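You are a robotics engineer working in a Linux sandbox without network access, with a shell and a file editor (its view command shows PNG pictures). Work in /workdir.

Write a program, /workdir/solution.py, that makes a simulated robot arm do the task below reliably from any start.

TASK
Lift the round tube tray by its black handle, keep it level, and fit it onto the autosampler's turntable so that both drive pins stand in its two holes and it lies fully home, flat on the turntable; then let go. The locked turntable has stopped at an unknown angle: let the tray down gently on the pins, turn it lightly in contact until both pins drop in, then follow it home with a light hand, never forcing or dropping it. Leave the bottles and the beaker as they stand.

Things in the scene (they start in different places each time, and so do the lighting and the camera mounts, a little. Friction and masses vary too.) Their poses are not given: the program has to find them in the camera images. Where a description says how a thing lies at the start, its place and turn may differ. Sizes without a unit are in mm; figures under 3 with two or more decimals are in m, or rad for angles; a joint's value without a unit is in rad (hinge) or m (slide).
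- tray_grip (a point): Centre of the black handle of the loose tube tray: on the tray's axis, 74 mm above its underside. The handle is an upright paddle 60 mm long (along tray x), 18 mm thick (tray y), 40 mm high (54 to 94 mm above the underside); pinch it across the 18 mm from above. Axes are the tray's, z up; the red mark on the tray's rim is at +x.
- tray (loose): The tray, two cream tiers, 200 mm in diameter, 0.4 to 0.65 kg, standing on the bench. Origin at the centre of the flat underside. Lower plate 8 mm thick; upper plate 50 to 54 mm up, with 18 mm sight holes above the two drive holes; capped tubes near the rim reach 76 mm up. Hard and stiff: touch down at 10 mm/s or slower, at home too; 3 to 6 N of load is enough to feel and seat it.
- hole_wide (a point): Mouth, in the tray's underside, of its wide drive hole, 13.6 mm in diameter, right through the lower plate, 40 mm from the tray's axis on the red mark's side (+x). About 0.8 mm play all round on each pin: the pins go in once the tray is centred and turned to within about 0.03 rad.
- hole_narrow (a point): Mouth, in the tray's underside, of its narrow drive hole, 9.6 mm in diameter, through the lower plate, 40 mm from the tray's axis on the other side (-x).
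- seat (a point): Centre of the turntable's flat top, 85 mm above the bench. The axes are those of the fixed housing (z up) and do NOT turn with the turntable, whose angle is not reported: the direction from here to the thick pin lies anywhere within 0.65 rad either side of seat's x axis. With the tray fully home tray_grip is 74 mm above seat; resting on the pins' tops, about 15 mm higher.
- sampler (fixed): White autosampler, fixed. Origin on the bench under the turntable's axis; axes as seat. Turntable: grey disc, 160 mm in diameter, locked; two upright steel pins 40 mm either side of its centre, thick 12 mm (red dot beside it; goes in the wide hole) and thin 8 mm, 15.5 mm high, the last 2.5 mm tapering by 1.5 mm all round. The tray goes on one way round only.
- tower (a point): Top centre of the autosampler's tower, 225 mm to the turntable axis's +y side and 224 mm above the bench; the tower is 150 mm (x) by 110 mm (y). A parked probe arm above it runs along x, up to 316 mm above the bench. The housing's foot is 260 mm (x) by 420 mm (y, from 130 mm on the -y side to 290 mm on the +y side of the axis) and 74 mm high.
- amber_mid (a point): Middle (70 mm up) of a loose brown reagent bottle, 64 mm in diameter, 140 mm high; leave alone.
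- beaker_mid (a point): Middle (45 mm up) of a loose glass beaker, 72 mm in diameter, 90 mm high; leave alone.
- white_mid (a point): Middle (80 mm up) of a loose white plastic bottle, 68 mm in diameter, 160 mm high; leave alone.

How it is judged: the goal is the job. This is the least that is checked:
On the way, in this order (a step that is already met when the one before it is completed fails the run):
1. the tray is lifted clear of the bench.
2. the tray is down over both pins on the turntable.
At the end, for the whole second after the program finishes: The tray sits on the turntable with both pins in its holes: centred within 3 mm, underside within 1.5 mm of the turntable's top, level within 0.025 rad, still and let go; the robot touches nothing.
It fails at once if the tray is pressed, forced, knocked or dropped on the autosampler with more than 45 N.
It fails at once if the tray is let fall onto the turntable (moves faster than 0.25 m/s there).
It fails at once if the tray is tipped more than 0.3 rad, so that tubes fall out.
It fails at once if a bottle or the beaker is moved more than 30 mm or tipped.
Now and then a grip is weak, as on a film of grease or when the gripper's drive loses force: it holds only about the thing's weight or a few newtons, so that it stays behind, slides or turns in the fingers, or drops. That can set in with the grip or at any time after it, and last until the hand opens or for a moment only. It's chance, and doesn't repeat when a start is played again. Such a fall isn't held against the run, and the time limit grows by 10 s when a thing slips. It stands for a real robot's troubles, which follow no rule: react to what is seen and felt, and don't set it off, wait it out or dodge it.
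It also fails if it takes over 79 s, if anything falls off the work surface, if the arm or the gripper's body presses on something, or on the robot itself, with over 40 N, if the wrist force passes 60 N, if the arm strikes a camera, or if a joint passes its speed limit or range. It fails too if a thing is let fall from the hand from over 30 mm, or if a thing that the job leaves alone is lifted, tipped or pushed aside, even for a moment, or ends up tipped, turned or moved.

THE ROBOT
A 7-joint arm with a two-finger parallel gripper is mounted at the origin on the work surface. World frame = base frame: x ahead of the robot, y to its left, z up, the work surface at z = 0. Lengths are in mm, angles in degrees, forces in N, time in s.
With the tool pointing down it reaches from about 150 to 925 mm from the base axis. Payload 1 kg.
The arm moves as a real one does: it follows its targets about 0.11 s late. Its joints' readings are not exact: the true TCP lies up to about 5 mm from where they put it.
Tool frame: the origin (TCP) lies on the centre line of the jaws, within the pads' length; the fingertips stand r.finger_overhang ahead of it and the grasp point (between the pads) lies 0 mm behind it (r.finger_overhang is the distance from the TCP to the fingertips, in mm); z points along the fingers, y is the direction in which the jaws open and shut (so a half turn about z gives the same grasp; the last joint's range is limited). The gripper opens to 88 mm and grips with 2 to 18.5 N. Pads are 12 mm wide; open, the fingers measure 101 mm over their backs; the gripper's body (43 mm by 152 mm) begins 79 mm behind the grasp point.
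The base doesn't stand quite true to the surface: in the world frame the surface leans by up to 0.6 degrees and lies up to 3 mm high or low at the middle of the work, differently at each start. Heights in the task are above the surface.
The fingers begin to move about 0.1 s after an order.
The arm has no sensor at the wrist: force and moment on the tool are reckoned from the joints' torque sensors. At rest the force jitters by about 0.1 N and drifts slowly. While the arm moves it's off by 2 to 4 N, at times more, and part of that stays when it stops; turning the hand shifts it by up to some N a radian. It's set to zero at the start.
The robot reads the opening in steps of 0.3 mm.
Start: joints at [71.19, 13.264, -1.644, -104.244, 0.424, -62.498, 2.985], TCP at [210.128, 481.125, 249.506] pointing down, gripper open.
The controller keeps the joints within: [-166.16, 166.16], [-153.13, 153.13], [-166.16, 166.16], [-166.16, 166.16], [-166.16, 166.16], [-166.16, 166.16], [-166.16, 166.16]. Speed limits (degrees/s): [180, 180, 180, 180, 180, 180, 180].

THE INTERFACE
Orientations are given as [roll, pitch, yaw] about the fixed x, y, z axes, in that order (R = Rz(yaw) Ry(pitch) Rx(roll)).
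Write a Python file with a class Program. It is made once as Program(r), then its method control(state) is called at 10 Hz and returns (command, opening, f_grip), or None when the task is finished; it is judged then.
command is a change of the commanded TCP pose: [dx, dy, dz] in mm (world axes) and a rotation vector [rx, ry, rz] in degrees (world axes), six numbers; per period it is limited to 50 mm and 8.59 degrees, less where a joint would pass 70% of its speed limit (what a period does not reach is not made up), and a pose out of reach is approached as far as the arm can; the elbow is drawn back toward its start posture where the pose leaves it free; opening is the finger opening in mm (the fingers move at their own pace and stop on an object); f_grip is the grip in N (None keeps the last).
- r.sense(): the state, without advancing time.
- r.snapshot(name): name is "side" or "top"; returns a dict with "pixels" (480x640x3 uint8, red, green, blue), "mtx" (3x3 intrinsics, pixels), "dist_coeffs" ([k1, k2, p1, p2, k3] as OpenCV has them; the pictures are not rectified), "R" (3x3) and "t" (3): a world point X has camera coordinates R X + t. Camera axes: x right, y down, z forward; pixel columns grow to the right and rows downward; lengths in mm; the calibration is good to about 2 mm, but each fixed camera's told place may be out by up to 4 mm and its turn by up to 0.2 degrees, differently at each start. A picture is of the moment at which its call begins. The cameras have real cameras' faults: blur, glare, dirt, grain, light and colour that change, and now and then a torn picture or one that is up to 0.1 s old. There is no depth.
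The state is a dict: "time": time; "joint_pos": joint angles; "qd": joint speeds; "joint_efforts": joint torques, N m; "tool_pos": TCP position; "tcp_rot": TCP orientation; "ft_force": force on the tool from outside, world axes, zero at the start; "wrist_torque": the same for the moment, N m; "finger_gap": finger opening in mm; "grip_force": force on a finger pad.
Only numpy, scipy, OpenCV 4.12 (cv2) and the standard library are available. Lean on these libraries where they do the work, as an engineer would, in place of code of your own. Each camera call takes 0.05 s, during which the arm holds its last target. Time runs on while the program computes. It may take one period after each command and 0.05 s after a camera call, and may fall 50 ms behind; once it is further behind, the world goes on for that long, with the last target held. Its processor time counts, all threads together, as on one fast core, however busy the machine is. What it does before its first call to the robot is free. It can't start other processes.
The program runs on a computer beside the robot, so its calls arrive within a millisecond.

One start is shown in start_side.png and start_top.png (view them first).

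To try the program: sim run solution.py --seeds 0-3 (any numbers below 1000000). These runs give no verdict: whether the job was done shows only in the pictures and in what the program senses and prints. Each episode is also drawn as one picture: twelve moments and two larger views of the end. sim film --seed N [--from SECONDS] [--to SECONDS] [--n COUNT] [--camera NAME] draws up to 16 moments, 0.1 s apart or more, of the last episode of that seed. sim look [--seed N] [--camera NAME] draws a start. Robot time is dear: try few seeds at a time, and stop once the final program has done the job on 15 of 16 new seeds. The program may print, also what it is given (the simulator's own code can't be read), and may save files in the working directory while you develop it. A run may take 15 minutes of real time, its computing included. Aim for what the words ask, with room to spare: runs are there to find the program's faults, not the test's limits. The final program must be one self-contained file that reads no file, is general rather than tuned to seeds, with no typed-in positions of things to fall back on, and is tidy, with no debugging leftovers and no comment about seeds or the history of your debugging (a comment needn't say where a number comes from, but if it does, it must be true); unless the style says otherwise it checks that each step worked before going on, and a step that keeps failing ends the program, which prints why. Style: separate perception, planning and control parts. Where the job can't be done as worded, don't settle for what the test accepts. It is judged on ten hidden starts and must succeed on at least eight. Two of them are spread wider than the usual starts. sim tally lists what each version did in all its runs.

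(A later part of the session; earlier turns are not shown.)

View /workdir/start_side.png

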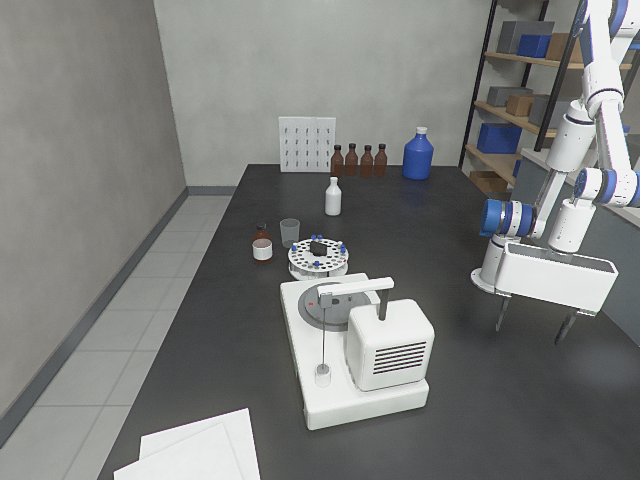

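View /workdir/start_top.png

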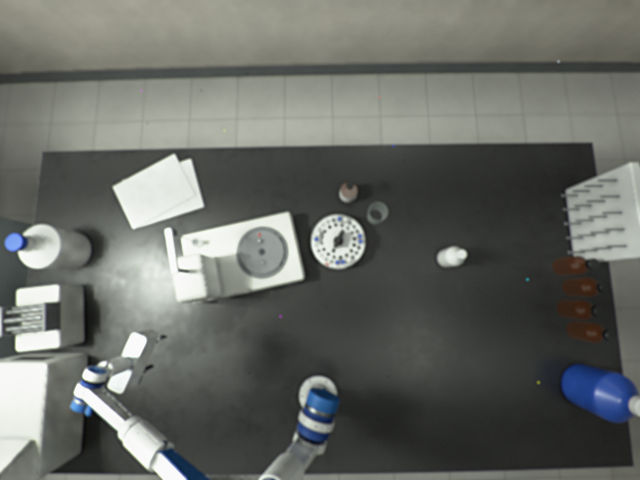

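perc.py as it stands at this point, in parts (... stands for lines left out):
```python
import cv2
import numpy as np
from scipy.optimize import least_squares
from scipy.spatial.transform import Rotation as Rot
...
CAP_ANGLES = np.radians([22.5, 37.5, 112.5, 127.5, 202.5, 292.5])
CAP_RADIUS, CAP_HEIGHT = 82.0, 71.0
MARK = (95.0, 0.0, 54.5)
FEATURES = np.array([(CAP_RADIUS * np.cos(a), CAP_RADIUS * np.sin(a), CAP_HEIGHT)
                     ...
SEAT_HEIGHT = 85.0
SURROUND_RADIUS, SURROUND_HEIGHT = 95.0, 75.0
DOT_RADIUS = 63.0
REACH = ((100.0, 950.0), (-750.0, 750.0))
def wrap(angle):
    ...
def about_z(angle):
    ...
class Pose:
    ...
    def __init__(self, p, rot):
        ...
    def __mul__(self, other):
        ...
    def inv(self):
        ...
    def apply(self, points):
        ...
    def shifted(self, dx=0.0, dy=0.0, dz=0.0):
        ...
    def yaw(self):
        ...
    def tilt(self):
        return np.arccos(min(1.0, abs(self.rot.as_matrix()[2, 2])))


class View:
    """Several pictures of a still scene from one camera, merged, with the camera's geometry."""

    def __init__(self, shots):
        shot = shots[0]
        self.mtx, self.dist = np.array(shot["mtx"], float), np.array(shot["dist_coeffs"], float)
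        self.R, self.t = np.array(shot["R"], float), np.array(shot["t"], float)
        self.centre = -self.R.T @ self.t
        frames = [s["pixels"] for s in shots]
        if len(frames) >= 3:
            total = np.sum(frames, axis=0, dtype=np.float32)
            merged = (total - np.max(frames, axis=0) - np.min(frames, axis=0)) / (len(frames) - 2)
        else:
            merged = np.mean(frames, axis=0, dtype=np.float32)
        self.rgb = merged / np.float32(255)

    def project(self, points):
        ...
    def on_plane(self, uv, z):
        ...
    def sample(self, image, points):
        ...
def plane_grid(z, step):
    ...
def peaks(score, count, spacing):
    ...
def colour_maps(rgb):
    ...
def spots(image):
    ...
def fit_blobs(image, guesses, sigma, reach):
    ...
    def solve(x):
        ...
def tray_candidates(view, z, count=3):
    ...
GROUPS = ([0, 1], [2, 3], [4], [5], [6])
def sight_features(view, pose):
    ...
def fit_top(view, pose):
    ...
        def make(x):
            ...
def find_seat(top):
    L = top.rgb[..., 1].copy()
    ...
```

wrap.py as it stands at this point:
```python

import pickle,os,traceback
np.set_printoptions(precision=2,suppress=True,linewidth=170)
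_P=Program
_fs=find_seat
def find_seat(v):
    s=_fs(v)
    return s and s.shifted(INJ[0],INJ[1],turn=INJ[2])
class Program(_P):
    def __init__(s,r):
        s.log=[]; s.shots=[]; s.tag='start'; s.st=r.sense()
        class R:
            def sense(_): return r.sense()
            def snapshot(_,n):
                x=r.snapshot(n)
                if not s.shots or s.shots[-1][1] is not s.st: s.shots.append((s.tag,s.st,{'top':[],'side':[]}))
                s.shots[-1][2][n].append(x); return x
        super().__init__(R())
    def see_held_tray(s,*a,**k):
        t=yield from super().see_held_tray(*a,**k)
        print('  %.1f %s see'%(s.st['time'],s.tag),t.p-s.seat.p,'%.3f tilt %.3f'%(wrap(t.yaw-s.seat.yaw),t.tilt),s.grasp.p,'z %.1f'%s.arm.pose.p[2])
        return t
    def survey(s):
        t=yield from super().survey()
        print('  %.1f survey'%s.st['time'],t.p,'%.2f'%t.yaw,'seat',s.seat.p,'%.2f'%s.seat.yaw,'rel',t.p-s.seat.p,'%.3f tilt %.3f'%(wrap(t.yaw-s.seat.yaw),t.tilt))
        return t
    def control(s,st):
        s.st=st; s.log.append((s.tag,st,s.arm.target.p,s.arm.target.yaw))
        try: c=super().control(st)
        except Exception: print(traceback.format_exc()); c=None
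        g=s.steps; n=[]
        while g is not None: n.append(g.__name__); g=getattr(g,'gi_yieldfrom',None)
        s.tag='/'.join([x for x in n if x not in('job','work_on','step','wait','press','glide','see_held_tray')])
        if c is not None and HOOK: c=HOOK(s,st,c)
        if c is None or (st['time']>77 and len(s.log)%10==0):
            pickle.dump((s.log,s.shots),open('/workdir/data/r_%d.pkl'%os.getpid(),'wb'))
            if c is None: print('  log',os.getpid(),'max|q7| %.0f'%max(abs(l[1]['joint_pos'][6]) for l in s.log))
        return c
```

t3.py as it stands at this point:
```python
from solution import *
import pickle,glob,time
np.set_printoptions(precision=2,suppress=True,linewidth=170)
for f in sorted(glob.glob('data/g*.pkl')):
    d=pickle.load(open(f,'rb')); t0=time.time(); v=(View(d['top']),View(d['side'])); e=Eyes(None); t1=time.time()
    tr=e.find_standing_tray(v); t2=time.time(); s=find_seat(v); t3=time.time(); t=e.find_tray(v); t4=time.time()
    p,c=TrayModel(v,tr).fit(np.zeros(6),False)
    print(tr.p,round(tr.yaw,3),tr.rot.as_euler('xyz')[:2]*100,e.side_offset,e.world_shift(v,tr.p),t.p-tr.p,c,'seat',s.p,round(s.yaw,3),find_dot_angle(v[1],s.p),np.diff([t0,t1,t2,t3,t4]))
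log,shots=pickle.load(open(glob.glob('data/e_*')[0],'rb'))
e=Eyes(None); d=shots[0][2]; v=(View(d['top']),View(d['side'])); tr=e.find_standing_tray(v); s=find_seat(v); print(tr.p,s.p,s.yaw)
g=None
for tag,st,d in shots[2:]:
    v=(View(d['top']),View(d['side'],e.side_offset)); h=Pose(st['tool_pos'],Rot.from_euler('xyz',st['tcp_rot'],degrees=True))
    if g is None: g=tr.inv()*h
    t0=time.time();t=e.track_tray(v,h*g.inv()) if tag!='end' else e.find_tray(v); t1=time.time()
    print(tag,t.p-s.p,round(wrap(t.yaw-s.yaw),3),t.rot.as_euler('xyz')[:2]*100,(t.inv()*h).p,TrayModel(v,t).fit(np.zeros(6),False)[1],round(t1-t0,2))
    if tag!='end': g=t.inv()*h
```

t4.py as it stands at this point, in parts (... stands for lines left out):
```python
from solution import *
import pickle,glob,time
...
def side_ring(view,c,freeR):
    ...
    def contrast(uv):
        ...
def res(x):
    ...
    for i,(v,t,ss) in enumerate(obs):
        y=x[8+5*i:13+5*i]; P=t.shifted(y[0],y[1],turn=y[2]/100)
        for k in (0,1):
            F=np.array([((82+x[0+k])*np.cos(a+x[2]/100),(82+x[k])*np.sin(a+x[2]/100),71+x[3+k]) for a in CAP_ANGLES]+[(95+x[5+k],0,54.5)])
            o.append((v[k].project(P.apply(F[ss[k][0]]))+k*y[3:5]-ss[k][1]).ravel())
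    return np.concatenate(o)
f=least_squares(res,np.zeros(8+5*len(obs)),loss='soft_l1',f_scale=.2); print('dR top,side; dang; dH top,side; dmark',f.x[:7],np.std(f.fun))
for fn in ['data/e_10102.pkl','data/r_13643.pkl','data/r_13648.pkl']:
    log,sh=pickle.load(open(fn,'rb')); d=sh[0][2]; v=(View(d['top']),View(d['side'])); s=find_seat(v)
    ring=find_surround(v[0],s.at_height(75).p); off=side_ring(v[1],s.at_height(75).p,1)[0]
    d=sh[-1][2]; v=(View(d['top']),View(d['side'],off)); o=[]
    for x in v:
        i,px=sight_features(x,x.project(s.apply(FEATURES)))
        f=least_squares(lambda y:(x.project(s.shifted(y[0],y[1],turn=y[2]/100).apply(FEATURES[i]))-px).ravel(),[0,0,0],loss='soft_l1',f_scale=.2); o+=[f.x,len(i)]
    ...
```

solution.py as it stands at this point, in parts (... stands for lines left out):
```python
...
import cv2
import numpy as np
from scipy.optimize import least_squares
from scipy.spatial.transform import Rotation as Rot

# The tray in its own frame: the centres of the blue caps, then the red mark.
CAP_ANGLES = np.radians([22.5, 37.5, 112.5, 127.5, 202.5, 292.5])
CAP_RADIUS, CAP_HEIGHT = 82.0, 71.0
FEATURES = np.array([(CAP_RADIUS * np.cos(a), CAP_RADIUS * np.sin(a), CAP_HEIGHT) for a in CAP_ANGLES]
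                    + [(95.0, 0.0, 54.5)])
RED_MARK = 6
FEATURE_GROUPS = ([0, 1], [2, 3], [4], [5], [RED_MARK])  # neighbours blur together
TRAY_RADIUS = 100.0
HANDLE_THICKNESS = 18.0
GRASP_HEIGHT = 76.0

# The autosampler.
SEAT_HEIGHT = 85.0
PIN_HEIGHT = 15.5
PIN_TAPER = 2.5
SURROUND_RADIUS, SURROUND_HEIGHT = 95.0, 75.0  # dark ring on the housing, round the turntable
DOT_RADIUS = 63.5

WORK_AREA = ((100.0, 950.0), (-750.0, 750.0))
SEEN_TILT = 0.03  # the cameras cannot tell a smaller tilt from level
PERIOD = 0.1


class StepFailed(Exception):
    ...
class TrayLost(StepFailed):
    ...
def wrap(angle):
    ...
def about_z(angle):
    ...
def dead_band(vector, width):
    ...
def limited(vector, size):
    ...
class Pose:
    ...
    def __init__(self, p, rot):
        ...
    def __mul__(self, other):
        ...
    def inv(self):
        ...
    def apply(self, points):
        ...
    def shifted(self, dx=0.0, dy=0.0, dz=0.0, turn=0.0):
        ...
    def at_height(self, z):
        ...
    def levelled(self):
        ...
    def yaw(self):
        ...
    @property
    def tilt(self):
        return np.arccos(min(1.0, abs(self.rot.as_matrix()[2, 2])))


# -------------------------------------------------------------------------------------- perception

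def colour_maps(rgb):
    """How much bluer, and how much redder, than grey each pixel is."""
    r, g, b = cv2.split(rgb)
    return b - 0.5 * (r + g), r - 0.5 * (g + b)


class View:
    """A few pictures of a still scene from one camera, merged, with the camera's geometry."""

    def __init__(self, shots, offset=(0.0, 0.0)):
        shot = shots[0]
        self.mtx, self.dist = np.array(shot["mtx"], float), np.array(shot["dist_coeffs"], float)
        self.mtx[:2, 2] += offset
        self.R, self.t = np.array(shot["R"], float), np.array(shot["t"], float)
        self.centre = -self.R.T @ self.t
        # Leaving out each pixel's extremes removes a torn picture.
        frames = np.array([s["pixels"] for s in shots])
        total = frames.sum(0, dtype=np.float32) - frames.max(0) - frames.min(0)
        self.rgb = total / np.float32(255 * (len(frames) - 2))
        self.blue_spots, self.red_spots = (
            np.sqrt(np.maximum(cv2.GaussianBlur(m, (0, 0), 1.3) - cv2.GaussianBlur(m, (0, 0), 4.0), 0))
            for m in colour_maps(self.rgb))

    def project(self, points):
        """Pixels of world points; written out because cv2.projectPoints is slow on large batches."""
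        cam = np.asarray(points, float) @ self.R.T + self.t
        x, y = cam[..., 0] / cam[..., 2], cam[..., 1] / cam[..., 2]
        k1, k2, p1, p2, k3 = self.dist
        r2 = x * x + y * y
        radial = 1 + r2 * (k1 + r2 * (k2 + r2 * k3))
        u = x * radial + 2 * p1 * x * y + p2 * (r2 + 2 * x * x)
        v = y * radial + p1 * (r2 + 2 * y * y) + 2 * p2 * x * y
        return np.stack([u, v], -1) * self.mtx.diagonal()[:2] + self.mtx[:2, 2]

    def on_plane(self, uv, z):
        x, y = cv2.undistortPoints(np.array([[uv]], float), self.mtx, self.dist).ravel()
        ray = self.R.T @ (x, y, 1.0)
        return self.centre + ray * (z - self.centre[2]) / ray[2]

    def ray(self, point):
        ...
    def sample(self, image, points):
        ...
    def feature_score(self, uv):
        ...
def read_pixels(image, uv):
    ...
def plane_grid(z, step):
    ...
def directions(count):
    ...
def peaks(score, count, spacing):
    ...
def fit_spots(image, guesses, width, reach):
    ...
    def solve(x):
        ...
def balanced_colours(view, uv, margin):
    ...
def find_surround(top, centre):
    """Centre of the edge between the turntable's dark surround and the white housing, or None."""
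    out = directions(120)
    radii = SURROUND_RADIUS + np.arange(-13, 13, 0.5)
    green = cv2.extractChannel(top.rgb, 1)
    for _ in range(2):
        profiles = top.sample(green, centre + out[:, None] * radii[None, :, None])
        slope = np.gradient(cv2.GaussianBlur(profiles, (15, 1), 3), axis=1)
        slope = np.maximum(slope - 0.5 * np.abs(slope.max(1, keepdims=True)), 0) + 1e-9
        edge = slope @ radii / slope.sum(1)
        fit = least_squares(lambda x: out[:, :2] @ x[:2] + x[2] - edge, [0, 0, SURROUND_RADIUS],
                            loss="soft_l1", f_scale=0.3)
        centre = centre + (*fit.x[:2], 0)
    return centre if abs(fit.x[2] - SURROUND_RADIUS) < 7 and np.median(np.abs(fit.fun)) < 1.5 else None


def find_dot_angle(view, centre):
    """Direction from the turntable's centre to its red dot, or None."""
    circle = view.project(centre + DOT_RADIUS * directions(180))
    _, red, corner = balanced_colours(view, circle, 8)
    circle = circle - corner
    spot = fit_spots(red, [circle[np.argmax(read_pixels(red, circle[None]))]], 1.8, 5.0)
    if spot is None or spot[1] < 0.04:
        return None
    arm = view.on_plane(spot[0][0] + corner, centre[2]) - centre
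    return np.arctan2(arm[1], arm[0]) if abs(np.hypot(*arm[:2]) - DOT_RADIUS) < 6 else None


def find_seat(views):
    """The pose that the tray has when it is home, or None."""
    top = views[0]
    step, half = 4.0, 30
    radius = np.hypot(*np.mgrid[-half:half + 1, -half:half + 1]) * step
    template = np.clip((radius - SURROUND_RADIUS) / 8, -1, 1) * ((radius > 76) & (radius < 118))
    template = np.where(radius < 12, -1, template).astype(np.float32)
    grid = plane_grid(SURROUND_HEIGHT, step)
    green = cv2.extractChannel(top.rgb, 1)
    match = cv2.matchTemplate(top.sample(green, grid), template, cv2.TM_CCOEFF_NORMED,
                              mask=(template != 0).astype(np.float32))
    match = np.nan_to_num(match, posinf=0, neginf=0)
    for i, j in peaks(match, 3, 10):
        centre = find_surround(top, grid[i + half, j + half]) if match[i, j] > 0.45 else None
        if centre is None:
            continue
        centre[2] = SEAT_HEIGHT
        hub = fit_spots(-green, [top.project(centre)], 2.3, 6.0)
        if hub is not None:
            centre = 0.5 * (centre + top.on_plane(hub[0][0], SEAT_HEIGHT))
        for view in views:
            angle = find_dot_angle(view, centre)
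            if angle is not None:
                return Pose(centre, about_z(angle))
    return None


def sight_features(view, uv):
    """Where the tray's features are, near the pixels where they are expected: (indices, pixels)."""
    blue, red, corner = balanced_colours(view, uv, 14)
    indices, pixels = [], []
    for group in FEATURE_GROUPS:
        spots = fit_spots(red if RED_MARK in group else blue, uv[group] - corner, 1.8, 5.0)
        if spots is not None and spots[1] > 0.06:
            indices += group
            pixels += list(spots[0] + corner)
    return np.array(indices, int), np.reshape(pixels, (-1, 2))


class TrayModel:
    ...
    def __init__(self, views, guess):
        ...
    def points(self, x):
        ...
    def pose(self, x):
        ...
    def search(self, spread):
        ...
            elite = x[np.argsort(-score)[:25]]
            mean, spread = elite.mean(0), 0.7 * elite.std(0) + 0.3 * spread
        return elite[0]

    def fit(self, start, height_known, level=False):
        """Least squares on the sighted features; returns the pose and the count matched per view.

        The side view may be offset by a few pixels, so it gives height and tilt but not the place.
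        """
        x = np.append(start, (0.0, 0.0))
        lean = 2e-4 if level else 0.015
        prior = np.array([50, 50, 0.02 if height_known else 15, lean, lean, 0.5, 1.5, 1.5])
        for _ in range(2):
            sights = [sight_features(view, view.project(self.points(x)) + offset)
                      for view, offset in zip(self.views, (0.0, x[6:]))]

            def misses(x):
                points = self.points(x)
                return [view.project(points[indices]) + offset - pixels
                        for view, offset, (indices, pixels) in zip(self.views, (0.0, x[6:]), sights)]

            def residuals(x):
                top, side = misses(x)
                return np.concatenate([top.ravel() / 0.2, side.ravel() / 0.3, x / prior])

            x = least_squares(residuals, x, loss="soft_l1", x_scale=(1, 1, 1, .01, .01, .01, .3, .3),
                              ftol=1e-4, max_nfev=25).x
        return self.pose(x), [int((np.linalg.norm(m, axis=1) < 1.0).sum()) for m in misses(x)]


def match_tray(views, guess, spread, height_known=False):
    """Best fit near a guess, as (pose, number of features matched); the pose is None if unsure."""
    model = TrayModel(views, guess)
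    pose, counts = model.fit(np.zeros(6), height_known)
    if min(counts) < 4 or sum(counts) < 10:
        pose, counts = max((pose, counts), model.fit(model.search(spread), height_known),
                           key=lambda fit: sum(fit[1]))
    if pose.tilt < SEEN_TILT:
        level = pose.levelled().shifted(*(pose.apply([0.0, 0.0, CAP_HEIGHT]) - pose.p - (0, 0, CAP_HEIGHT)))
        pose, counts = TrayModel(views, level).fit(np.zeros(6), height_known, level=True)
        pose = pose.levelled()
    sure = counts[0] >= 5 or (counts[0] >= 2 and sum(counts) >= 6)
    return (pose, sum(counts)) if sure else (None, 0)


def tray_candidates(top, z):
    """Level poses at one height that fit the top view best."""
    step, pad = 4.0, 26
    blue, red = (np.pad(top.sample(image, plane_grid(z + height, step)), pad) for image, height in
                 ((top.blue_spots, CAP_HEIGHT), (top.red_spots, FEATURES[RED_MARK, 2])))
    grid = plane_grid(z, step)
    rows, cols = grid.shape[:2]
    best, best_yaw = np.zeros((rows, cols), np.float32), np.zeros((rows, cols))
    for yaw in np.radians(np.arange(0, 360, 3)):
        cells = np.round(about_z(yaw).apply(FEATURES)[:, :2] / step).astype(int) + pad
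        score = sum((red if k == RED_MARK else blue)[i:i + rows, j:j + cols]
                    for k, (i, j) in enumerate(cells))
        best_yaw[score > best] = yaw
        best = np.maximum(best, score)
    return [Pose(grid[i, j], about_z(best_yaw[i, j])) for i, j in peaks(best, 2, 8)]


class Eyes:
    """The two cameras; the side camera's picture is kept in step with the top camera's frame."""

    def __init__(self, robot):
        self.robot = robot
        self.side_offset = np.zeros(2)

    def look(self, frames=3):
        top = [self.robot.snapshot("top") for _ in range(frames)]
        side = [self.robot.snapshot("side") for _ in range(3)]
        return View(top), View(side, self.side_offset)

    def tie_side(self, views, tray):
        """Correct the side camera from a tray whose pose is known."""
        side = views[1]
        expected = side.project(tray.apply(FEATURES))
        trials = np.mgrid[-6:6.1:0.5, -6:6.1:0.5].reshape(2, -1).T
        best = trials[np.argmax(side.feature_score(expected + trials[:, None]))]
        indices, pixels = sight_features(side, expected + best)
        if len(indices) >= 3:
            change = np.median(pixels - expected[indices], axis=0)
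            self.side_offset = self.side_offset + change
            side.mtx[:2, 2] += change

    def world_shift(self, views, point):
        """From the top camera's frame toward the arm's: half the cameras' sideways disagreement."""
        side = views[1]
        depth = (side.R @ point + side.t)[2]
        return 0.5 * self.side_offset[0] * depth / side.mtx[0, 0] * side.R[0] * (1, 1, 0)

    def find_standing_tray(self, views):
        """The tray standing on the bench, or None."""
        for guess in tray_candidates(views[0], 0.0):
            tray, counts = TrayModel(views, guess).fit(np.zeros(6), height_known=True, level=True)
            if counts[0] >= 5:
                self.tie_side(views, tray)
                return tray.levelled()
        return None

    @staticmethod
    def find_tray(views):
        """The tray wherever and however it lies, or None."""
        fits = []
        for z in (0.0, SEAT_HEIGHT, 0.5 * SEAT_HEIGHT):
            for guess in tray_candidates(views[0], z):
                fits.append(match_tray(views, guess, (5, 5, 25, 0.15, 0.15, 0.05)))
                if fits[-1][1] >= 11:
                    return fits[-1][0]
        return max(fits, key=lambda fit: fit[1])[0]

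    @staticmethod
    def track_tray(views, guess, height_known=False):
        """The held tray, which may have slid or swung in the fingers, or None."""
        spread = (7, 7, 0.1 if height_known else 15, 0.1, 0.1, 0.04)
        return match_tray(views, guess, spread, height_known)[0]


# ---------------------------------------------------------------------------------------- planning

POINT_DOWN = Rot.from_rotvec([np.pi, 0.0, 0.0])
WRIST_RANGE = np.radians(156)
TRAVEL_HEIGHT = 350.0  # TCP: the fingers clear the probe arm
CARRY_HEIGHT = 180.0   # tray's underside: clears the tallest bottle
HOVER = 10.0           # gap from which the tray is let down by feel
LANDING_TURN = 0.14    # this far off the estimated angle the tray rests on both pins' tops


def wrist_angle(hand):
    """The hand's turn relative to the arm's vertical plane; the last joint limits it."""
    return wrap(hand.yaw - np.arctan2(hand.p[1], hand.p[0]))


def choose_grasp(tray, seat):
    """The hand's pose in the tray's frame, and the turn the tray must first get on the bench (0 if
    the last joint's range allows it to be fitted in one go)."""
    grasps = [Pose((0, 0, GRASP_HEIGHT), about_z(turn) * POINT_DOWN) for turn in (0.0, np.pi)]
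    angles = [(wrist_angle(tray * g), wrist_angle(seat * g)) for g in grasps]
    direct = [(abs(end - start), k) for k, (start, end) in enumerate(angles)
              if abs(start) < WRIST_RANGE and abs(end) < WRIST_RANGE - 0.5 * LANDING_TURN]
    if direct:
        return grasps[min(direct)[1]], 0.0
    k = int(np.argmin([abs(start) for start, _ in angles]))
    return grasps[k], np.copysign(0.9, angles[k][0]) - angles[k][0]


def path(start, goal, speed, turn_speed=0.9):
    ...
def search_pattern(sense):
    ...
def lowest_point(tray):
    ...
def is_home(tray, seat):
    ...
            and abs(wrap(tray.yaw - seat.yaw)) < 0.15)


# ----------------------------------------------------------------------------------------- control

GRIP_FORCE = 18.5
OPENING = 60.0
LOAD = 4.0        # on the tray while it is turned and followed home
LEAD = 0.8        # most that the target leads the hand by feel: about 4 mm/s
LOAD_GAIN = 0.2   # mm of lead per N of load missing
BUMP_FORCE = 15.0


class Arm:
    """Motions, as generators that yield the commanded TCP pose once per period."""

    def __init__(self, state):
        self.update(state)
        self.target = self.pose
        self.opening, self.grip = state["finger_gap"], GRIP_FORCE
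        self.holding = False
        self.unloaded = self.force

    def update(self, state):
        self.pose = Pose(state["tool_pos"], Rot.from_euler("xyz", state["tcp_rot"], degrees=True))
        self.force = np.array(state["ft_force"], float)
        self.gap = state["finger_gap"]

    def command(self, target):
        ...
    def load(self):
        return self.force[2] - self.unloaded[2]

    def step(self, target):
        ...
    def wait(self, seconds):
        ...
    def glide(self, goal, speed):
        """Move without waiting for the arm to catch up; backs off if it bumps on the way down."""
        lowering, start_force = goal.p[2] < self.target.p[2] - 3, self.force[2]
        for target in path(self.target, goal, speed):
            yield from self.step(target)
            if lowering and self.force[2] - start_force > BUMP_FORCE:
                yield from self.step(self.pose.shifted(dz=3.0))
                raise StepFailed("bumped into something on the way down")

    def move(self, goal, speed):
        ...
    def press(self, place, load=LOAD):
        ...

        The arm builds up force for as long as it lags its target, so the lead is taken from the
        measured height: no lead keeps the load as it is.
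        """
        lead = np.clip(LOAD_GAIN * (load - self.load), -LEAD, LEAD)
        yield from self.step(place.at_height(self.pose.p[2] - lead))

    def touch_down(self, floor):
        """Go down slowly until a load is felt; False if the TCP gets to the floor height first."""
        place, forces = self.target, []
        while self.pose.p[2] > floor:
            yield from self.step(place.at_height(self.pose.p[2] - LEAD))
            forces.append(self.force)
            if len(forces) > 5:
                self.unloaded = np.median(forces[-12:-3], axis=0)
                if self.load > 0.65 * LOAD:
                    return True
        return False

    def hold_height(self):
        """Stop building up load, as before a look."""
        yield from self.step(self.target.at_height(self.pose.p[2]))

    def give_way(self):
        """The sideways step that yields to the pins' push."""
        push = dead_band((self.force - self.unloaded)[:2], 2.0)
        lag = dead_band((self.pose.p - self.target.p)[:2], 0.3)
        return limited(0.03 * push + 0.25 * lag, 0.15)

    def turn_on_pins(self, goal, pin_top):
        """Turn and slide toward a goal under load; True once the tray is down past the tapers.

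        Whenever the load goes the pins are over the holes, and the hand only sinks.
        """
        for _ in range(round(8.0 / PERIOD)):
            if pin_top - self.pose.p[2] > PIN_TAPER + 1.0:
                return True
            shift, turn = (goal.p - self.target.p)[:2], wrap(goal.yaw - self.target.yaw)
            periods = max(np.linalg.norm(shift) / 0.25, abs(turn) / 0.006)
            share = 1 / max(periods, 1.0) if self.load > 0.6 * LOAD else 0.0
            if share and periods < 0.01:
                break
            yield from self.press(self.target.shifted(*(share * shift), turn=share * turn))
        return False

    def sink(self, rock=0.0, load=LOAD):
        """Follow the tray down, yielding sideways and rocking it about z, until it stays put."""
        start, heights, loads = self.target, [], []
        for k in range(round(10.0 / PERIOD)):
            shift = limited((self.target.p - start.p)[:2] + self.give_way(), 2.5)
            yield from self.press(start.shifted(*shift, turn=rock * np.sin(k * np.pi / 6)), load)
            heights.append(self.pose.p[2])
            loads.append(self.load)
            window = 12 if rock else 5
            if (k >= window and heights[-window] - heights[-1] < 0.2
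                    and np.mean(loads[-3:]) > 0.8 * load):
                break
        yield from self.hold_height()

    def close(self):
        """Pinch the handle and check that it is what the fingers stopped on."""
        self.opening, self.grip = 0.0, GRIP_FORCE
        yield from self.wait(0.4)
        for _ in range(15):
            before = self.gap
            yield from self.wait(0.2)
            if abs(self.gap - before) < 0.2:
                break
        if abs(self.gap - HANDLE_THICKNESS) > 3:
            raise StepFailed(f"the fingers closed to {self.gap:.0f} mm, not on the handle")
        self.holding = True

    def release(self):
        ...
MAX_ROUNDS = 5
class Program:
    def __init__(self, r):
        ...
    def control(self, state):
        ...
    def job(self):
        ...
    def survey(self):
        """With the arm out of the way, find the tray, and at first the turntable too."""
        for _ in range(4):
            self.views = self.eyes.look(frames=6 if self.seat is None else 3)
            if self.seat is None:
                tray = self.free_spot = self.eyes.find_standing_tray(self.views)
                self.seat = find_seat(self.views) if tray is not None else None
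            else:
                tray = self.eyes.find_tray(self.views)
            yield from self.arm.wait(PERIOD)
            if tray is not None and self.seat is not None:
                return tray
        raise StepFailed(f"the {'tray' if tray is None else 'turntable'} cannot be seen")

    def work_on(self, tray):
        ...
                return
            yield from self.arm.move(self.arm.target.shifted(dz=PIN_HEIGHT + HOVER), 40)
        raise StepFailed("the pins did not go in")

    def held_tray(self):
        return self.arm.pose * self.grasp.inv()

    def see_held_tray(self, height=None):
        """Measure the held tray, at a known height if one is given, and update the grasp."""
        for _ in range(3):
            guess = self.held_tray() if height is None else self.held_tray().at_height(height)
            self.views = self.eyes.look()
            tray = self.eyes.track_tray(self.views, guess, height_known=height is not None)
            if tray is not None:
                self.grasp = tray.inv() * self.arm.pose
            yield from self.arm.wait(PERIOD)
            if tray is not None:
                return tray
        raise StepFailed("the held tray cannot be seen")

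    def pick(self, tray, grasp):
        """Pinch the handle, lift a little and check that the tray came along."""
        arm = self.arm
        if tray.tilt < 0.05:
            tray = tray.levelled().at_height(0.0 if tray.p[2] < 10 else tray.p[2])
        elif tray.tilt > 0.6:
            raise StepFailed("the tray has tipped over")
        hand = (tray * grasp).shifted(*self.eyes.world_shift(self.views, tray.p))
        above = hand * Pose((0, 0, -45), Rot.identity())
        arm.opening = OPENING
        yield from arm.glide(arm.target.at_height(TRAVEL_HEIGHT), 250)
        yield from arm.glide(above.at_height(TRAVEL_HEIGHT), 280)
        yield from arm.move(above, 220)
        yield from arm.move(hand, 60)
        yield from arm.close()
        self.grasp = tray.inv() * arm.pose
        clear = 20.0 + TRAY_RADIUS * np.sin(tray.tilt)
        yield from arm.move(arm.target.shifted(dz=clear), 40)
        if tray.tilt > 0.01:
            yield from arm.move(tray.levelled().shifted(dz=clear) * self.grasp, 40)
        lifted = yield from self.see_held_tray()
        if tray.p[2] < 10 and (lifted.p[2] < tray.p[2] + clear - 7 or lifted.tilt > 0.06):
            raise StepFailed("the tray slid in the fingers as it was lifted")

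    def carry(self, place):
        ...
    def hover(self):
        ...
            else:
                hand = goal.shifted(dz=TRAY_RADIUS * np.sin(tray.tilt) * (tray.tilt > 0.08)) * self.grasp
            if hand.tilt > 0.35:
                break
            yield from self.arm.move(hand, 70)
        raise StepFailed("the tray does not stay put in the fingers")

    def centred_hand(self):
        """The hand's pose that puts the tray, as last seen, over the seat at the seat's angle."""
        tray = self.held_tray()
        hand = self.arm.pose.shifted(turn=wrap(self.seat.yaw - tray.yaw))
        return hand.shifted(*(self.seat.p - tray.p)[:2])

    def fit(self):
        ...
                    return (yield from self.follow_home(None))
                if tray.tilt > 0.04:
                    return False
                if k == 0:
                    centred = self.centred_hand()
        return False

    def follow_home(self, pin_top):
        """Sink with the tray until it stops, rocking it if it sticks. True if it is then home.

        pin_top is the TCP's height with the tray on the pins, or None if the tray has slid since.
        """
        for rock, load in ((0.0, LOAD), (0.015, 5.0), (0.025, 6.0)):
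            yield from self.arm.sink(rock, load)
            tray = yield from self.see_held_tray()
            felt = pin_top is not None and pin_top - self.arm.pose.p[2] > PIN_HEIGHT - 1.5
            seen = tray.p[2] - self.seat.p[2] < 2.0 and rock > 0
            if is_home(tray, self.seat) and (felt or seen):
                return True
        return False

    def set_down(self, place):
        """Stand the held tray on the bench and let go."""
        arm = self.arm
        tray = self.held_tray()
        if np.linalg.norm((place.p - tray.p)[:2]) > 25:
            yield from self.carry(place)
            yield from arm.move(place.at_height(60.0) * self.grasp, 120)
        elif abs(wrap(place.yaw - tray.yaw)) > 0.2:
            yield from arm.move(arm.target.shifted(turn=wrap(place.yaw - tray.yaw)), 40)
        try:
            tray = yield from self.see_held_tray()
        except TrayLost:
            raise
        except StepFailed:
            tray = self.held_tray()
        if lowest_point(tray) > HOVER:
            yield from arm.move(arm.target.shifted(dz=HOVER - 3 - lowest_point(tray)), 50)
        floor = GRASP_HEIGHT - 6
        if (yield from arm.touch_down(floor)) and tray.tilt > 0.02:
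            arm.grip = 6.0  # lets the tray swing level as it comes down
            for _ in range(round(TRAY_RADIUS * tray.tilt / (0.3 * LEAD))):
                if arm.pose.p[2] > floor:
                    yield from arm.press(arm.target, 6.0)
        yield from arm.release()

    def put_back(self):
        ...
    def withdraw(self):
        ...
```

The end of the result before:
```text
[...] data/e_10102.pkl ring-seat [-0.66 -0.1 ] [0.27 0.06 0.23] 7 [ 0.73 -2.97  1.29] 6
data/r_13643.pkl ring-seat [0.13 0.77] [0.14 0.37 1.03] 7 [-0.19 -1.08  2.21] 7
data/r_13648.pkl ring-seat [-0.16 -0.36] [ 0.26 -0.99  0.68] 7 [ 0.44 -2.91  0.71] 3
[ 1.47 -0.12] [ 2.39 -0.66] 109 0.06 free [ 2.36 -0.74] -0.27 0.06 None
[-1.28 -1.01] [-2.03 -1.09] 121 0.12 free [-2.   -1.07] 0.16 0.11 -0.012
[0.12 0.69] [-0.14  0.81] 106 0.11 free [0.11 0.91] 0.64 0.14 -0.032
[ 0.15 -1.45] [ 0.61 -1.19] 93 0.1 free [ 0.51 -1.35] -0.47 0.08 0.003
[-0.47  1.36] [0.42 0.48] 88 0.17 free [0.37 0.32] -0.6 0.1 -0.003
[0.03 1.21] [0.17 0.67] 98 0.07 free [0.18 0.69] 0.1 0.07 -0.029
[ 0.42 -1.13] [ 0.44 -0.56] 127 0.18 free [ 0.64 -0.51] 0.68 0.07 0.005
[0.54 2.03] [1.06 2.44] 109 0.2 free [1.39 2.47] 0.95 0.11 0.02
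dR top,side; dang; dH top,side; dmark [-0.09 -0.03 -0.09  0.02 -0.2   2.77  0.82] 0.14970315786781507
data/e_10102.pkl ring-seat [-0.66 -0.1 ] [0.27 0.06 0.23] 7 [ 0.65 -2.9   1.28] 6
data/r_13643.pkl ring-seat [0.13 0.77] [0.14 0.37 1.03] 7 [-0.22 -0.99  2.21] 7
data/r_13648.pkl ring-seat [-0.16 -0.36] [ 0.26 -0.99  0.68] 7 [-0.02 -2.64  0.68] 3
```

```bash
cd /workdir; python3 - <<'E'
s=open('solution.py').read()
def rep(a,b):
    global s
    assert s.count(a)==1,(a,s.count(a)); s=s.replace(a,b)
def between(a,b,new):
    global s
    assert s.count(a)==1,a
    i=s.index(a); j=s.index(b,i); s=s[:i]+new+s[j:]
rep("82.0, 71.0","82.0, 72.0"); rep("(95.0, 0.0, 54.5)","(96.5, 0.0, 55.0)")
rep("SURROUND_RADIUS, SURROUND_HEIGHT = 95.0, 75.0  # dark ring on the housing, round the turntable\n",
"SURROUND_RADIUS, SURROUND_HEIGHT = 98.0, 74.5  # dark ring on the housing, round the turntable\nBLURRED_RADIUS = 95.0                          # the same as the top camera shows it\n")
rep("radii = SURROUND_RADIUS +","radii = BLURRED_RADIUS +"); rep("[0, 0, SURROUND_RADIUS]","[0, 0, BLURRED_RADIUS]")
rep("abs(fit.x[2] - SURROUND_RADIUS) < 7","abs(fit.x[2] - BLURRED_RADIUS) < 8"); rep("(radius - SURROUND_RADIUS) / 8","(radius - BLURRED_RADIUS) / 8")
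rep("def __init__(self, shots, offset=(0.0, 0.0)):","def __init__(self, shots):")
rep("        self.mtx[:2, 2] += offset\n","        self.offset = np.zeros(2)  # pixels; brings a camera into step with the top one\n")
rep("* self.mtx.diagonal()[:2] + self.mtx[:2, 2]","* self.mtx.diagonal()[:2] + self.mtx[:2, 2] + self.offset")
rep("np.array([[uv]], float), self.mtx","np.array([[uv - self.offset]]), self.mtx")
rep("def find_dot_angle(",'''def surround_offset(side, centre):
    """Pixels by which the side view shows the surround's edge off its expected place, or None."""
    rim = side.project((*centre[:2], SURROUND_HEIGHT) + SURROUND_RADIUS * directions(180))
    normal = (np.roll(rim, -1, 0) - np.roll(rim, 1, 0))[:, ::-1] * (1, -1)
    normal /= np.linalg.norm(normal, axis=1)[:, None] * np.sign(np.sum(normal * (rim - rim.mean(0))))
    green = cv2.GaussianBlur(cv2.extractChannel(side.rgb, 1), (0, 0), 0.7)
    trials = rim + PIXEL_TRIALS[:, None]
    outside, inside = read_pixels(green, trials + normal), read_pixels(green, trials - normal)
    best = PIXEL_TRIALS[np.argmax(np.clip((outside - inside) / (outside + inside + 1e-3), 0, 0.2).sum(1))]
    steps = np.arange(-2, 2.01, 0.25)
    across = rim + best + steps[:, None, None] * normal
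    slope = read_pixels(green, across + 0.5 * normal) - read_pixels(green, across - 0.5 * normal)
    steepest = slope.max(0)
    weight = np.maximum(slope - 0.5 * steepest, 0) + 1e-9
    edge = steps @ weight / weight.sum(0)
    seen = (steepest > 0.35 * np.percentile(steepest, 90)) & (np.abs(edge) < 1)
    if seen.sum() < 45:
        return None
    fit = least_squares(lambda x: (normal @ x - edge)[seen], np.zeros(2), loss="cauchy", f_scale=0.2)
    return best + fit.x if np.median(np.abs(fit.fun)) < 0.35 else None


def find_dot_angle(''')
between("def find_seat(views):","    step, half",'''def find_turntable(top):
    """The centre of the turntable's top, or None."""
''')
between("        if hub is not None:","def sight_features",'''        return centre if hub is None else 0.5 * (centre + top.on_plane(hub[0][0], SEAT_HEIGHT))
    return None


''')
rep("def tray_candidates(",'''def tray_offset(side, tray):
    """Pixels by which the side view shows a tray of known pose off its expected place, or None."""
    expected = side.project(tray.apply(FEATURES))
    best = PIXEL_TRIALS[np.argmax(side.feature_score(expected + PIXEL_TRIALS[:, None]))]
    indices, pixels = sight_features(side, expected + best)
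    return np.median(pixels - expected[indices], axis=0) if len(indices) >= 3 else None


def tray_candidates(''')
rep('''def colour_maps(rgb):''','''PIXEL_TRIALS = np.mgrid[-6:6.1:0.5, -6:6.1:0.5].reshape(2, -1).T


def colour_maps(rgb):''')
rep("        The side view may be offset by a few pixels, so it gives height and tilt but not the place.\n",
    "        The last two unknowns let the side view be a little out of step with the top view.\n")
rep("np.array([50, 50, 0.02 if height_known else 15, lean, lean, 0.5, 1.5, 1.5])","np.array([8, 8, 0.02 if height_known else 12, lean, lean, 0.5, 0.5, 0.35])")
rep("sure = counts[0] >= 5 or (counts[0] >= 2 and sum(counts) >= 6)","sure = max(counts) >= 4 or sum(counts) >= 5")
between("class Eyes:","    @staticmethod\n    def find_tray",'''class Eyes:
    """The two cameras. The side one is tied to the top one at the tray's first place and the seat."""

    def __init__(self, robot):
        self.robot = robot
        self.ties = []  # (place, the side view's offset there)

    def offset_near(self, place):
        return min(self.ties, key=lambda tie: np.linalg.norm(tie[0] - place),
                   default=(place, np.zeros(2)))[1]

    def look(self, place, frames=3):
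        """Top and side views, in step with each other round a place."""
        top = View([self.robot.snapshot("top") for _ in range(frames)])
        side = View([self.robot.snapshot("side") for _ in range(frames)])
        side.offset = self.offset_near(place)
        return top, side

    def first_look(self):
        """The views, the tray standing on the bench and its pose when home; a pose may be None."""
        self.ties = []
        views = top, side = self.look(np.zeros(3), frames=5)
        tray, centre = self.find_standing_tray(views), find_turntable(top)
        if tray is None or centre is None:
            return views, tray, None
        ties = ((tray.p, tray_offset(side, tray)), (centre, surround_offset(side, centre)))
        self.ties = [tie for tie in ties if tie[1] is not None]
        side.offset = self.offset_near(centre)
        for view in views:
            angle = find_dot_angle(view, centre)
            if angle is not None:
                return views, tray, Pose(centre, about_z(angle))
        return views, tray, None

    def toward_arm(self, side, place):
        """From the top camera's frame toward the arm's: half the cameras' sideways disagreement."""
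        depth = (side.R @ place + side.t)[2]
        return 0.5 * self.offset_near(place)[0] * depth / side.mtx[0, 0] * side.R[0] * (1, 1, 0)

    @staticmethod
    def find_standing_tray(views):
        """The tray standing on the bench, or None."""
        for guess in tray_candidates(views[0], 0.0):
            tray, counts = TrayModel(views, guess).fit(np.zeros(6), height_known=True, level=True)
            if counts[0] >= 3 and sum(counts) >= 6:
                return tray.levelled()
        return None

''')
between("    @staticmethod\n    def find_tray","    @staticmethod\n    def track_tray",'''    @staticmethod
    def find_tray(views, seat):
        """The tray wherever and however it lies, or None; the seat is looked at first."""
        def guesses():
            yield seat
            for z in (0.0, SEAT_HEIGHT, 0.5 * SEAT_HEIGHT):
                yield from tray_candidates(views[0], z)

        best, best_count = None, 5
        for guess in guesses():
            tray, count = match_tray(views, guess, (5, 5, 25, 0.15, 0.15, 0.05))
            if count > best_count:
                best, best_count = tray, count
            if count >= 9:
                break
        return best

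''')
rep("HOVER = 10.0 ","HOVER = 12.0 ")
rep("np.copysign(0.9,","np.copysign(0.8,")
rep("LOAD = 4.0        # on","LOAD = 4.5        # on")
rep("BUMP_FORCE = 15.0","TOUCH_SPEED = 4.0\nARM_LAG = 0.1     # s by which the hand trails its target in steady motion\nBUMP_FORCE = 15.0")
rep("self.unloaded = self.force\n","self.unloaded = self.force  # the vertical force read with the tray hanging free\n")
rep('self.force = np.array(state["ft_force"], float)','self.force = state["ft_force"][2]')
rep("return self.force[2] - self.unloaded[2]","return self.force - self.unloaded")
rep("self.target.p[2] - 3, self.force[2]","self.target.p[2] - 3, self.force"); rep("self.force[2] - start_force","self.force - start_force")
between("    def touch_down(","    def hold_height",'''    def touch_down(self, floor):
        """Go down slowly until a load is felt; False if the TCP gets to the floor height first.

        The steady descent gives the unloaded force, and shows how far the target kept here is from
        the controller's own, which holding a load must know to a tenth of a millimetre.
        """
        forces, trails = [], []
        while self.pose.p[2] > floor:
            z = max(self.target.p[2] - TOUCH_SPEED * PERIOD, self.pose.p[2] - 2 * LEAD)
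            yield from self.step(self.target.at_height(z))
            forces.append(self.force)
            trails.append(self.pose.p - self.target.p - (0, 0, TOUCH_SPEED * ARM_LAG))
            if len(forces) > 5:
                self.unloaded = np.median(forces[max(len(forces) - 14, 0):-4])
                if self.load > 0.55 * LOAD:
                    if len(trails) >= 16:
                        self.target = self.target.shifted(*np.median(trails[-14:-4], axis=0))
                    return True
            if len(forces) > 15 / PERIOD:
                raise StepFailed("the arm is not coming down")
        return False

''')
between("    def give_way(","    def close(",'''    def give_way(self):
        """The sideways step that lets the target follow the hand where the pins push it."""
        return limited(0.3 * dead_band((self.pose.p - self.target.p)[:2], 0.25), 0.15)

    def turn_on_pins(self, goal, pin_top):
        """Turn and slide toward a goal under load; True once the tray is down past the tapers.

        Whenever the load goes the pins are over the holes, and the hand only sinks. They enter at
        the edge of their play, so the motion then goes on a little, toward its middle.
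        """
        steps_past = 0
        for _ in range(round(8.0 / PERIOD)):
            depth = pin_top - self.pose.p[2]
            steps_past += depth > PIN_TAPER + 0.5
            shift, turn = (goal.p - self.target.p)[:2], wrap(goal.yaw - self.target.yaw)
            periods = max(np.linalg.norm(shift) / 0.25, abs(turn) / 0.006)
            moving = steps_past or self.load > 0.5 * LOAD
            if steps_past > 2 or (moving and periods < 0.01):
                break
            share = moving / max(periods, 1.0)
            give = self.give_way() * (depth > 1.0)
            goal = goal.shifted(*give)
            yield from self.press(self.target.shifted(*(share * shift + give), turn=share * turn))
        return steps_past > 0

    def sink(self, rock, load):
        """Follow the tray down, yielding sideways and rocking it about z, until it stays put."""
        start, heights, loads = self.target, [], []
        for k in range(round(10.0 / PERIOD)):
            shift = limited((self.target.p - start.p)[:2] + self.give_way(), 2.5)
            yield from self.press(start.shifted(*shift, turn=rock * np.sin(k * np.pi / 5)), load)
            heights.append(self.pose.p[2])
            loads.append(self.load)
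            if (k >= 10 and k % 5 == 0 and heights[-10] - heights[-1] < 0.3
                    and np.mean(loads[-5:]) > 0.7 * load):
                break
        yield from self.hold_height()

''')
between("            self.views = self.eyes.look(frames=6","            yield from self.arm.wait(PERIOD)",'''            if self.seat is None:
                self.views, tray, self.seat = self.eyes.first_look()
                self.free_spot = tray
            else:
                self.views = self.eyes.look(self.seat.p)
                tray = self.eyes.find_tray(self.views, self.seat)
''')
between("    def see_held_tray","            if tray is not None:\n                self.grasp",'''    def see_held_tray(self):
        """Measure the held tray and update the grasp."""
        for _ in range(3):
            guess = self.held_tray()
            self.views = self.eyes.look(guess.p)
            tray = self.eyes.track_tray(self.views, guess)
''')
rep("self.eyes.world_shift(self.views, tray.p)","self.eyes.toward_arm(self.views[1], tray.p)")
rep("0.0 if tray.p[2] < 10 else","0.0 if tray.p[2] < 20 else")
rep("if tray.p[2] < 10 and (lifted.p[2] < tray.p[2] + clear - 7 or","if tray.p[2] < 20 and (lifted.p[2] < tray.p[2] + clear - 9 or")
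between("    def centred_hand","    def follow_home",'''    def centred_hand(self, views, hand, tray, height):
        """The hand's pose that centres the tray on the seat, at the seat's angle.

        The tray was seen in these views while the hand had this pose; it is measured again at its
        true height, felt on the pins, which takes out the parallax.
        """
        guess = tray.shifted(*(views[0].ray(tray.p) * (height - tray.p[2])))
        tray = self.eyes.track_tray(views, guess, height_known=True) or guess
        return hand.shifted(*(self.seat.p - tray.p)[:2], turn=wrap(self.seat.yaw - tray.yaw))

    def fit(self):
        """Land on the pins, turn until they drop in and follow the tray home. True if it is home."""
        arm = self.arm
        on_pins = self.seat.p[2] + PIN_HEIGHT
        views, hand, tray = self.views, arm.pose, self.held_tray()
        sense = np.copysign(1.0, wrist_angle(hand))
        landing = hand.shifted(*(self.seat.p - tray.p)[:2],
                               turn=wrap(self.seat.yaw - tray.yaw) - sense * LANDING_TURN)
        yield from arm.glide(landing, 20)
        if not (yield from arm.touch_down(floor=hand.p[2] - HOVER - PIN_HEIGHT - 8)):
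            raise StepFailed("no contact was felt where the turntable should be")
        yield from arm.hold_height()
        pin_top = arm.pose.p[2]
        centred = self.centred_hand(views, hand, tray, on_pins + hand.p[2] - pin_top)

        for k, (dx, dy, turn) in enumerate(search_pattern(sense)):
            if k % 2 == 0 or k == 1:
                yield from arm.hold_height()
                tray = yield from self.see_held_tray()
                if tray.tilt > 0.045:
                    return False
                if tray.p[2] < on_pins - 0.5 * PIN_HEIGHT:
                    return (yield from self.follow_home(pin_top))
                if k == 1 and abs(pin_top - arm.pose.p[2]) < 1.0:
                    centred = self.centred_hand(self.views, arm.pose, tray, on_pins)
            if (yield from arm.turn_on_pins(centred.shifted(dx, dy, turn=turn), pin_top)):
                return (yield from self.follow_home(pin_top))
        return False

''')
between("    def follow_home","    def set_down",'''    def follow_home(self, pin_top):
        """Sink with the tray until it stops, rocking it more if it sticks. True if it is then home.

        The hand's travel from the pins' tops tells that best, unless the tray slid in the fingers.
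        """
        for tries, (rock, load) in enumerate(((0.008, LOAD), (0.018, 5.5), (0.025, 6.0))):
            yield from self.arm.sink(rock, load)
            tray = yield from self.see_held_tray()
            felt = pin_top - self.arm.pose.p[2] > PIN_HEIGHT - 1.5
            seen = tries > 0 and tray.p[2] - self.seat.p[2] < 2.5
            if is_home(tray, self.seat) and (felt or seen):
                return True
        return False

''')
rep("HOVER - 3 - lowest_point(tray)","HOVER - lowest_point(tray)"); rep("if lowest_point(tray) > HOVER:","if lowest_point(tray) > HOVER + 2:")
open('solution.py','w').write(s)
w=open('wrap.py').read()
w=w[:w.index('_fs=find_seat')]+w[w.index('class Program'):]
w=w.replace("        t=yield from super().survey()\n","        first=s.seat is None\n        t=yield from super().survey()\n        if first: s.seat=s.seat.shifted(INJ[0],INJ[1],turn=INJ[2]); print('  ties',[x[1] for x in s.eyes.ties])\n")
w=w.replace("x=r.snapshot(n)\n","x0=r.snapshot(n); x=dict(x0); x['pixels']=x0['pixels'][100:350,170:470].copy()\n").replace("append(x); return x","append(x); return x0")
w=w.replace("(st['time']>77 and len(s.log)%10==0)","(st['time']>77 and len(s.log)%15==0)")
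open('wrap.py','w').write(w)
E
cat > ld.py <<'E'
import pickle,numpy as np
def load(f):
    log,sh=pickle.load(open(f,'rb'))
    for t,st,d in sh:
        for c in d:
            for x in d[c]:
                if x['pixels'].shape[0]==250:
                    p=np.zeros((480,640,3),np.uint8)+60; p[100:350,170:470]=x['pixels']; x['pixels']=p
    return log,sh
E
sed -i "s/^log,shots=.*/import ld; log,shots=ld.load(sys.argv[1])/" v3.py
cat > t3.py <<'E'
from solution import *
import ld,glob,time,pickle
np.set_printoptions(precision=2,suppress=True,linewidth=170)
class R:
    def __init__(s,d): s.d=d; s.k=0
    def snapshot(s,n): s.k+=1; return s.d[n][s.k%len(s.d[n])]
for f in sorted(glob.glob('data/g*.pkl')):
    e=Eyes(R(pickle.load(open(f,'rb')))); v,t,s=e.first_look(); print(t.p,s.p,round(s.yaw,3),[x[1] for x in e.ties],e.find_tray(v,s).p-t.p)
for f in ['data/e_10102.pkl']+sorted(glob.glob('data/r_*')):
    log,shots=ld.load(f); e=Eyes(R(shots[0][2])); v,tr,s=e.first_look(); print(f); g=None
    for tag,st,d in shots[1:]:
        if len(d['side'])<3: continue
        e.robot=R(d); h=Pose(st['tool_pos'],Rot.from_euler('xyz',st['tcp_rot'],degrees=True))
        if g is None: g=Pose((0,0,76),(tr.inv()*h).rot)
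        t0=time.time(); free=h.p[2]>300
        v=e.look(s.p if free else h.p); t=e.track_tray(v,h*g.inv()) if not free else e.find_tray(v,s); t1=time.time()
        if t is None: print(tag,None); g=None; continue
        print('  ',tag,t.p-s.p,round(wrap(t.yaw-s.yaw),3),round(t.tilt,3),(t.inv()*h).p,TrayModel(v,t).fit(np.zeros(6),False)[1],TrayModel(v,t).fit(np.zeros(6),False)[0].tilt.round(3),round(t1-t0,2))
        if free: g=None; tr=t
        else: g=t.inv()*h
E
python3 t3.py
```

```text
[519.89 -94.76   0.  ] [563.15 168.68  85.  ] 0.178 [array([1.41, 0.12]), array([ 2.4 , -0.82])] [ 0.48 -0.12 -3.06]
[ 532.14 -168.58    0.  ] [541.6  240.46  85.  ] -0.023 [array([-1.31, -0.79]), array([-2.03, -1.26])] [ 0.24 -0.19 -2.1 ]
[ 504.18 -241.92   -0.  ] [506.55 160.9   85.  ] -0.47 [array([0.09, 0.91]), array([-0.12,  0.66])] [ 0.06 -0.13 -0.7 ]
[ 475.19 -184.7     0.  ] [585.55 194.27  85.  ] -0.088 [array([ 0.1 , -1.22]), array([ 0.62, -1.34])] [ 0.11 -0.03 -0.55]
[ 564.63 -308.7    -0.  ] [573.15 219.94  85.  ] -0.703 [array([-0.61,  1.56]), array([0.44, 0.31])] [ 0.97 -1.48 -6.42]
[ 625.73 -282.01   -0.  ] [527.39 169.35  85.  ] -0.065 [array([-0.04,  1.45]), array([0.19, 0.52])] [ 0.79 -0.7  -3.66]
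[ 400.81 -267.97    0.  ] [528.8  236.13  85.  ] 0.615 [array([ 0.42, -0.87]), array([ 0.45, -0.72])] [0.01 0.25 1.14]
[ 648.74 -128.13   -0.  ] [584.5  171.19  85.  ] 0.405 [array([0.45, 2.26]), array([1.09, 2.18])] [ 0.46 -0.15 -1.33]
data/e_10102.pkl
   down [  -9.46 -409.53  -85.68] -1.248 0.0 [-0.24  0.28 75.13] [4, 7] 0.005 0.1
   close [  -9.5  -409.63  -85.56] -1.247 0.0 [-0.42  0.5  75.54] [4, 7] 0.009 0.1
   lift [  -8.99 -410.33  -66.06] -1.249 0.0 [-0.91  0.54 76.4 ] [4, 7] 0.007 0.11
   hover [ 3.91  7.76 29.95] 0.003 0.0 [-4.08 -8.05 74.4 ] [7, 4] 0.012 0.11
   hover [-0.81 -0.77 30.01] 0.005 0.0 [-4.   -7.92 74.61] [7, 5] 0.013 0.11
   rest [ 0.56 -0.9  13.6 ] -0.158 0.0 [-2.56 -7.68 76.13] [7, 5] 0.016 0.1
   home [ 0.17  0.08 -0.6 ] 0.006 0.0 [-3.83 -8.33 75.16] [7, 7] 0.017 0.1
   end [-0.06 -0.31 -0.34] 0.005 0.0 [-241.73    5.94  245.68] [7, 7] 0.014 0.1
data/r_13641.pkl
   pick/move [ -43.84 -258.82  -64.74] 3.117 0.0 [ 1.96  4.01 76.12] [3, 7] 0.004 0.21
   set_down/move [ -43.46 -260.91  -63.87] -2.587 0.0 [ 2.74  0.12 75.33] [3, 5] 0.006 0.2
   withdraw/move [ -42.38 -261.52  -87.66] -2.593 0.0 [-149.49 -634.84  353.18] [7, 7] 0.007 0.41
   pick/move [ -44.02 -259.87  -64.12] -2.587 0.0 [ 2.01 -0.55 75.39] [4, 5] 0.007 0.17
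   carry/move [11.89  7.18 86.36] 0.003 0.0 [-11.26  -4.86  76.73] [5, 7] 0.004 0.22
   hover/move [-0.25  1.74 19.01] -0.002 0.0 [-10.69  -5.17  77.55] [4, 7] 0.014 0.11
   fit/hold_height [ 0.62  1.47 16.01] 0.141 0.0 [-11.59  -4.13  76.76] [5, 7] 0.004 0.1
   fit/hold_height [ 0.32  1.46 15.92] 0.142 0.0 [-11.54  -4.14  76.89] [5, 7] 0.004 0.11
   fit/hold_height [ 0.4   1.45 15.84] 0.141 0.0 [-11.54  -4.12  76.96] [5, 7] 0.003 0.11
   fit/hold_height [ 1.63  0.87 15.65] 0.023 0.0 [-11.16  -4.79  76.97] [6, 7] 0.008 0.11
data/r_13643.pkl
   pick/move [ 101.35 -453.76  -64.18] 0.985 0.0 [ 0.13  3.34 75.1 ] [4, 7] 0.01 0.17
   carry/move [-1.22  7.05 88.99] 0.002 0.0 [ 1.69 -4.38 78.61] [5, 7] 0.005 0.15
   hover/move [ 1.23  0.96 21.04] -0.001 0.0 [ 1.17 -4.26 79.04] [5, 4] 0.007 0.18
   fit/hold_height [ 0.01 -0.25 14.57] 0.142 0.0 [ 0.88 -3.77 79.13] [5, 4] 0.01 0.18
   fit/follow_home/sink/hold_height [-0.07  0.38  6.76] 0.016 0.0 [ 1.05 -4.61 78.44] [5, 4] 0.003 0.19
   fit/follow_home/sink/hold_height [ 0.    0.02 -0.81] 0.017 0.0 [ 1.07 -4.49 79.16] [5, 7] 0.011 0.12
   withdraw/move [-0.14  0.19 -0.38] 0.014 0.0 [-333.72  293.08  265.46] [7, 7] 0.011 0.14
data/r_13648.pkl
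   pick/move [-127.6  -504.32  -64.97] -2.027 0.0 [-0.03 -0.77 76.41] [3, 7] 0.011 0.21
   carry/move [-2.78 -2.31 97.33] -0.002 0.0 [ 3.11 -0.8  74.47] [5, 7] 0.006 0.12
   hover/move [-0.8   0.25 23.41] 0.007 0.0 [ 3.25 -1.   73.99] [5, 4] 0.017 0.17
   fit/hold_height [ 0.02  1.09 13.47] -0.146 0.0 [ 3.14 -1.41 76.98] [5, 2] 0.018 0.17
   fit/hold_height [-0.09  0.83 12.23] -0.042 0.0 [ 2.84 -1.5  77.33] [5, 2] 0.003 0.17
   fit/hold_height [-0.31  0.01 12.75] -0.025 0.0 [ 3.36 -1.2  76.49] [5, 2] 0.006 0.17
   fit/follow_home/sink/hold_height [ 0.02 -0.66 -0.6 ] -0.015 0.0 [ 3.01 -1.23 75.93] [5, 2] 0.015 0.19
   withdraw/move [ 0.05 -1.31 -0.47] 0.009 0.0 [-114.75  385.83  265.87] [7, 2] 0.016 0.18
data/r_9.pkl
   pick/move [  65.61 -293.7   -62.28] -0.688 0.032 [ 0.21 -8.19 72.98] [1, 5] 0.041 0.17
   pick [  65.58 -294.66  -61.95] -0.688 0.043 [ 0.39 -8.19 72.95] [1, 5] 0.048 0.16
   pick [  64.97 -294.93  -61.72] -0.69 0.047 [ 0.42 -8.12 72.39] [1, 5] 0.049 0.15
   pick [  65.07 -294.99  -61.61] -0.691 0.048 [ 0.3  -8.14 72.33] [1, 5] 0.049 0.16
   put_back/set_down [  65.31 -295.3   -61.66] -0.691 0.05 [ 0.04 -8.05 72.34] [1, 5] 0.051 0.14
   put_back/set_down [  65.39 -295.64  -61.82] -0.689 0.051 [-0.08 -7.82 72.53] [1, 5] 0.051 0.14
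   withdraw/move [  66.64 -293.18  -85.71] -0.695 0.0 [-593.47  453.21  350.82] [7, 5] 0.004 0.38
   pick/move [  68.07 -286.09  -63.97] -0.678 0.0 [-0.23 -7.34 74.78] [1, 5] 0.021 0.19
   pick [  68.4  -286.52  -63.99] -0.678 0.0 [-0.41 -7.13 75.16] [1, 5] 0.023 0.18
   pick [  67.83 -286.25  -64.01] -0.679 0.0 [ 0.01 -7.26 75.05] [1, 5] 0.02 0.23
```

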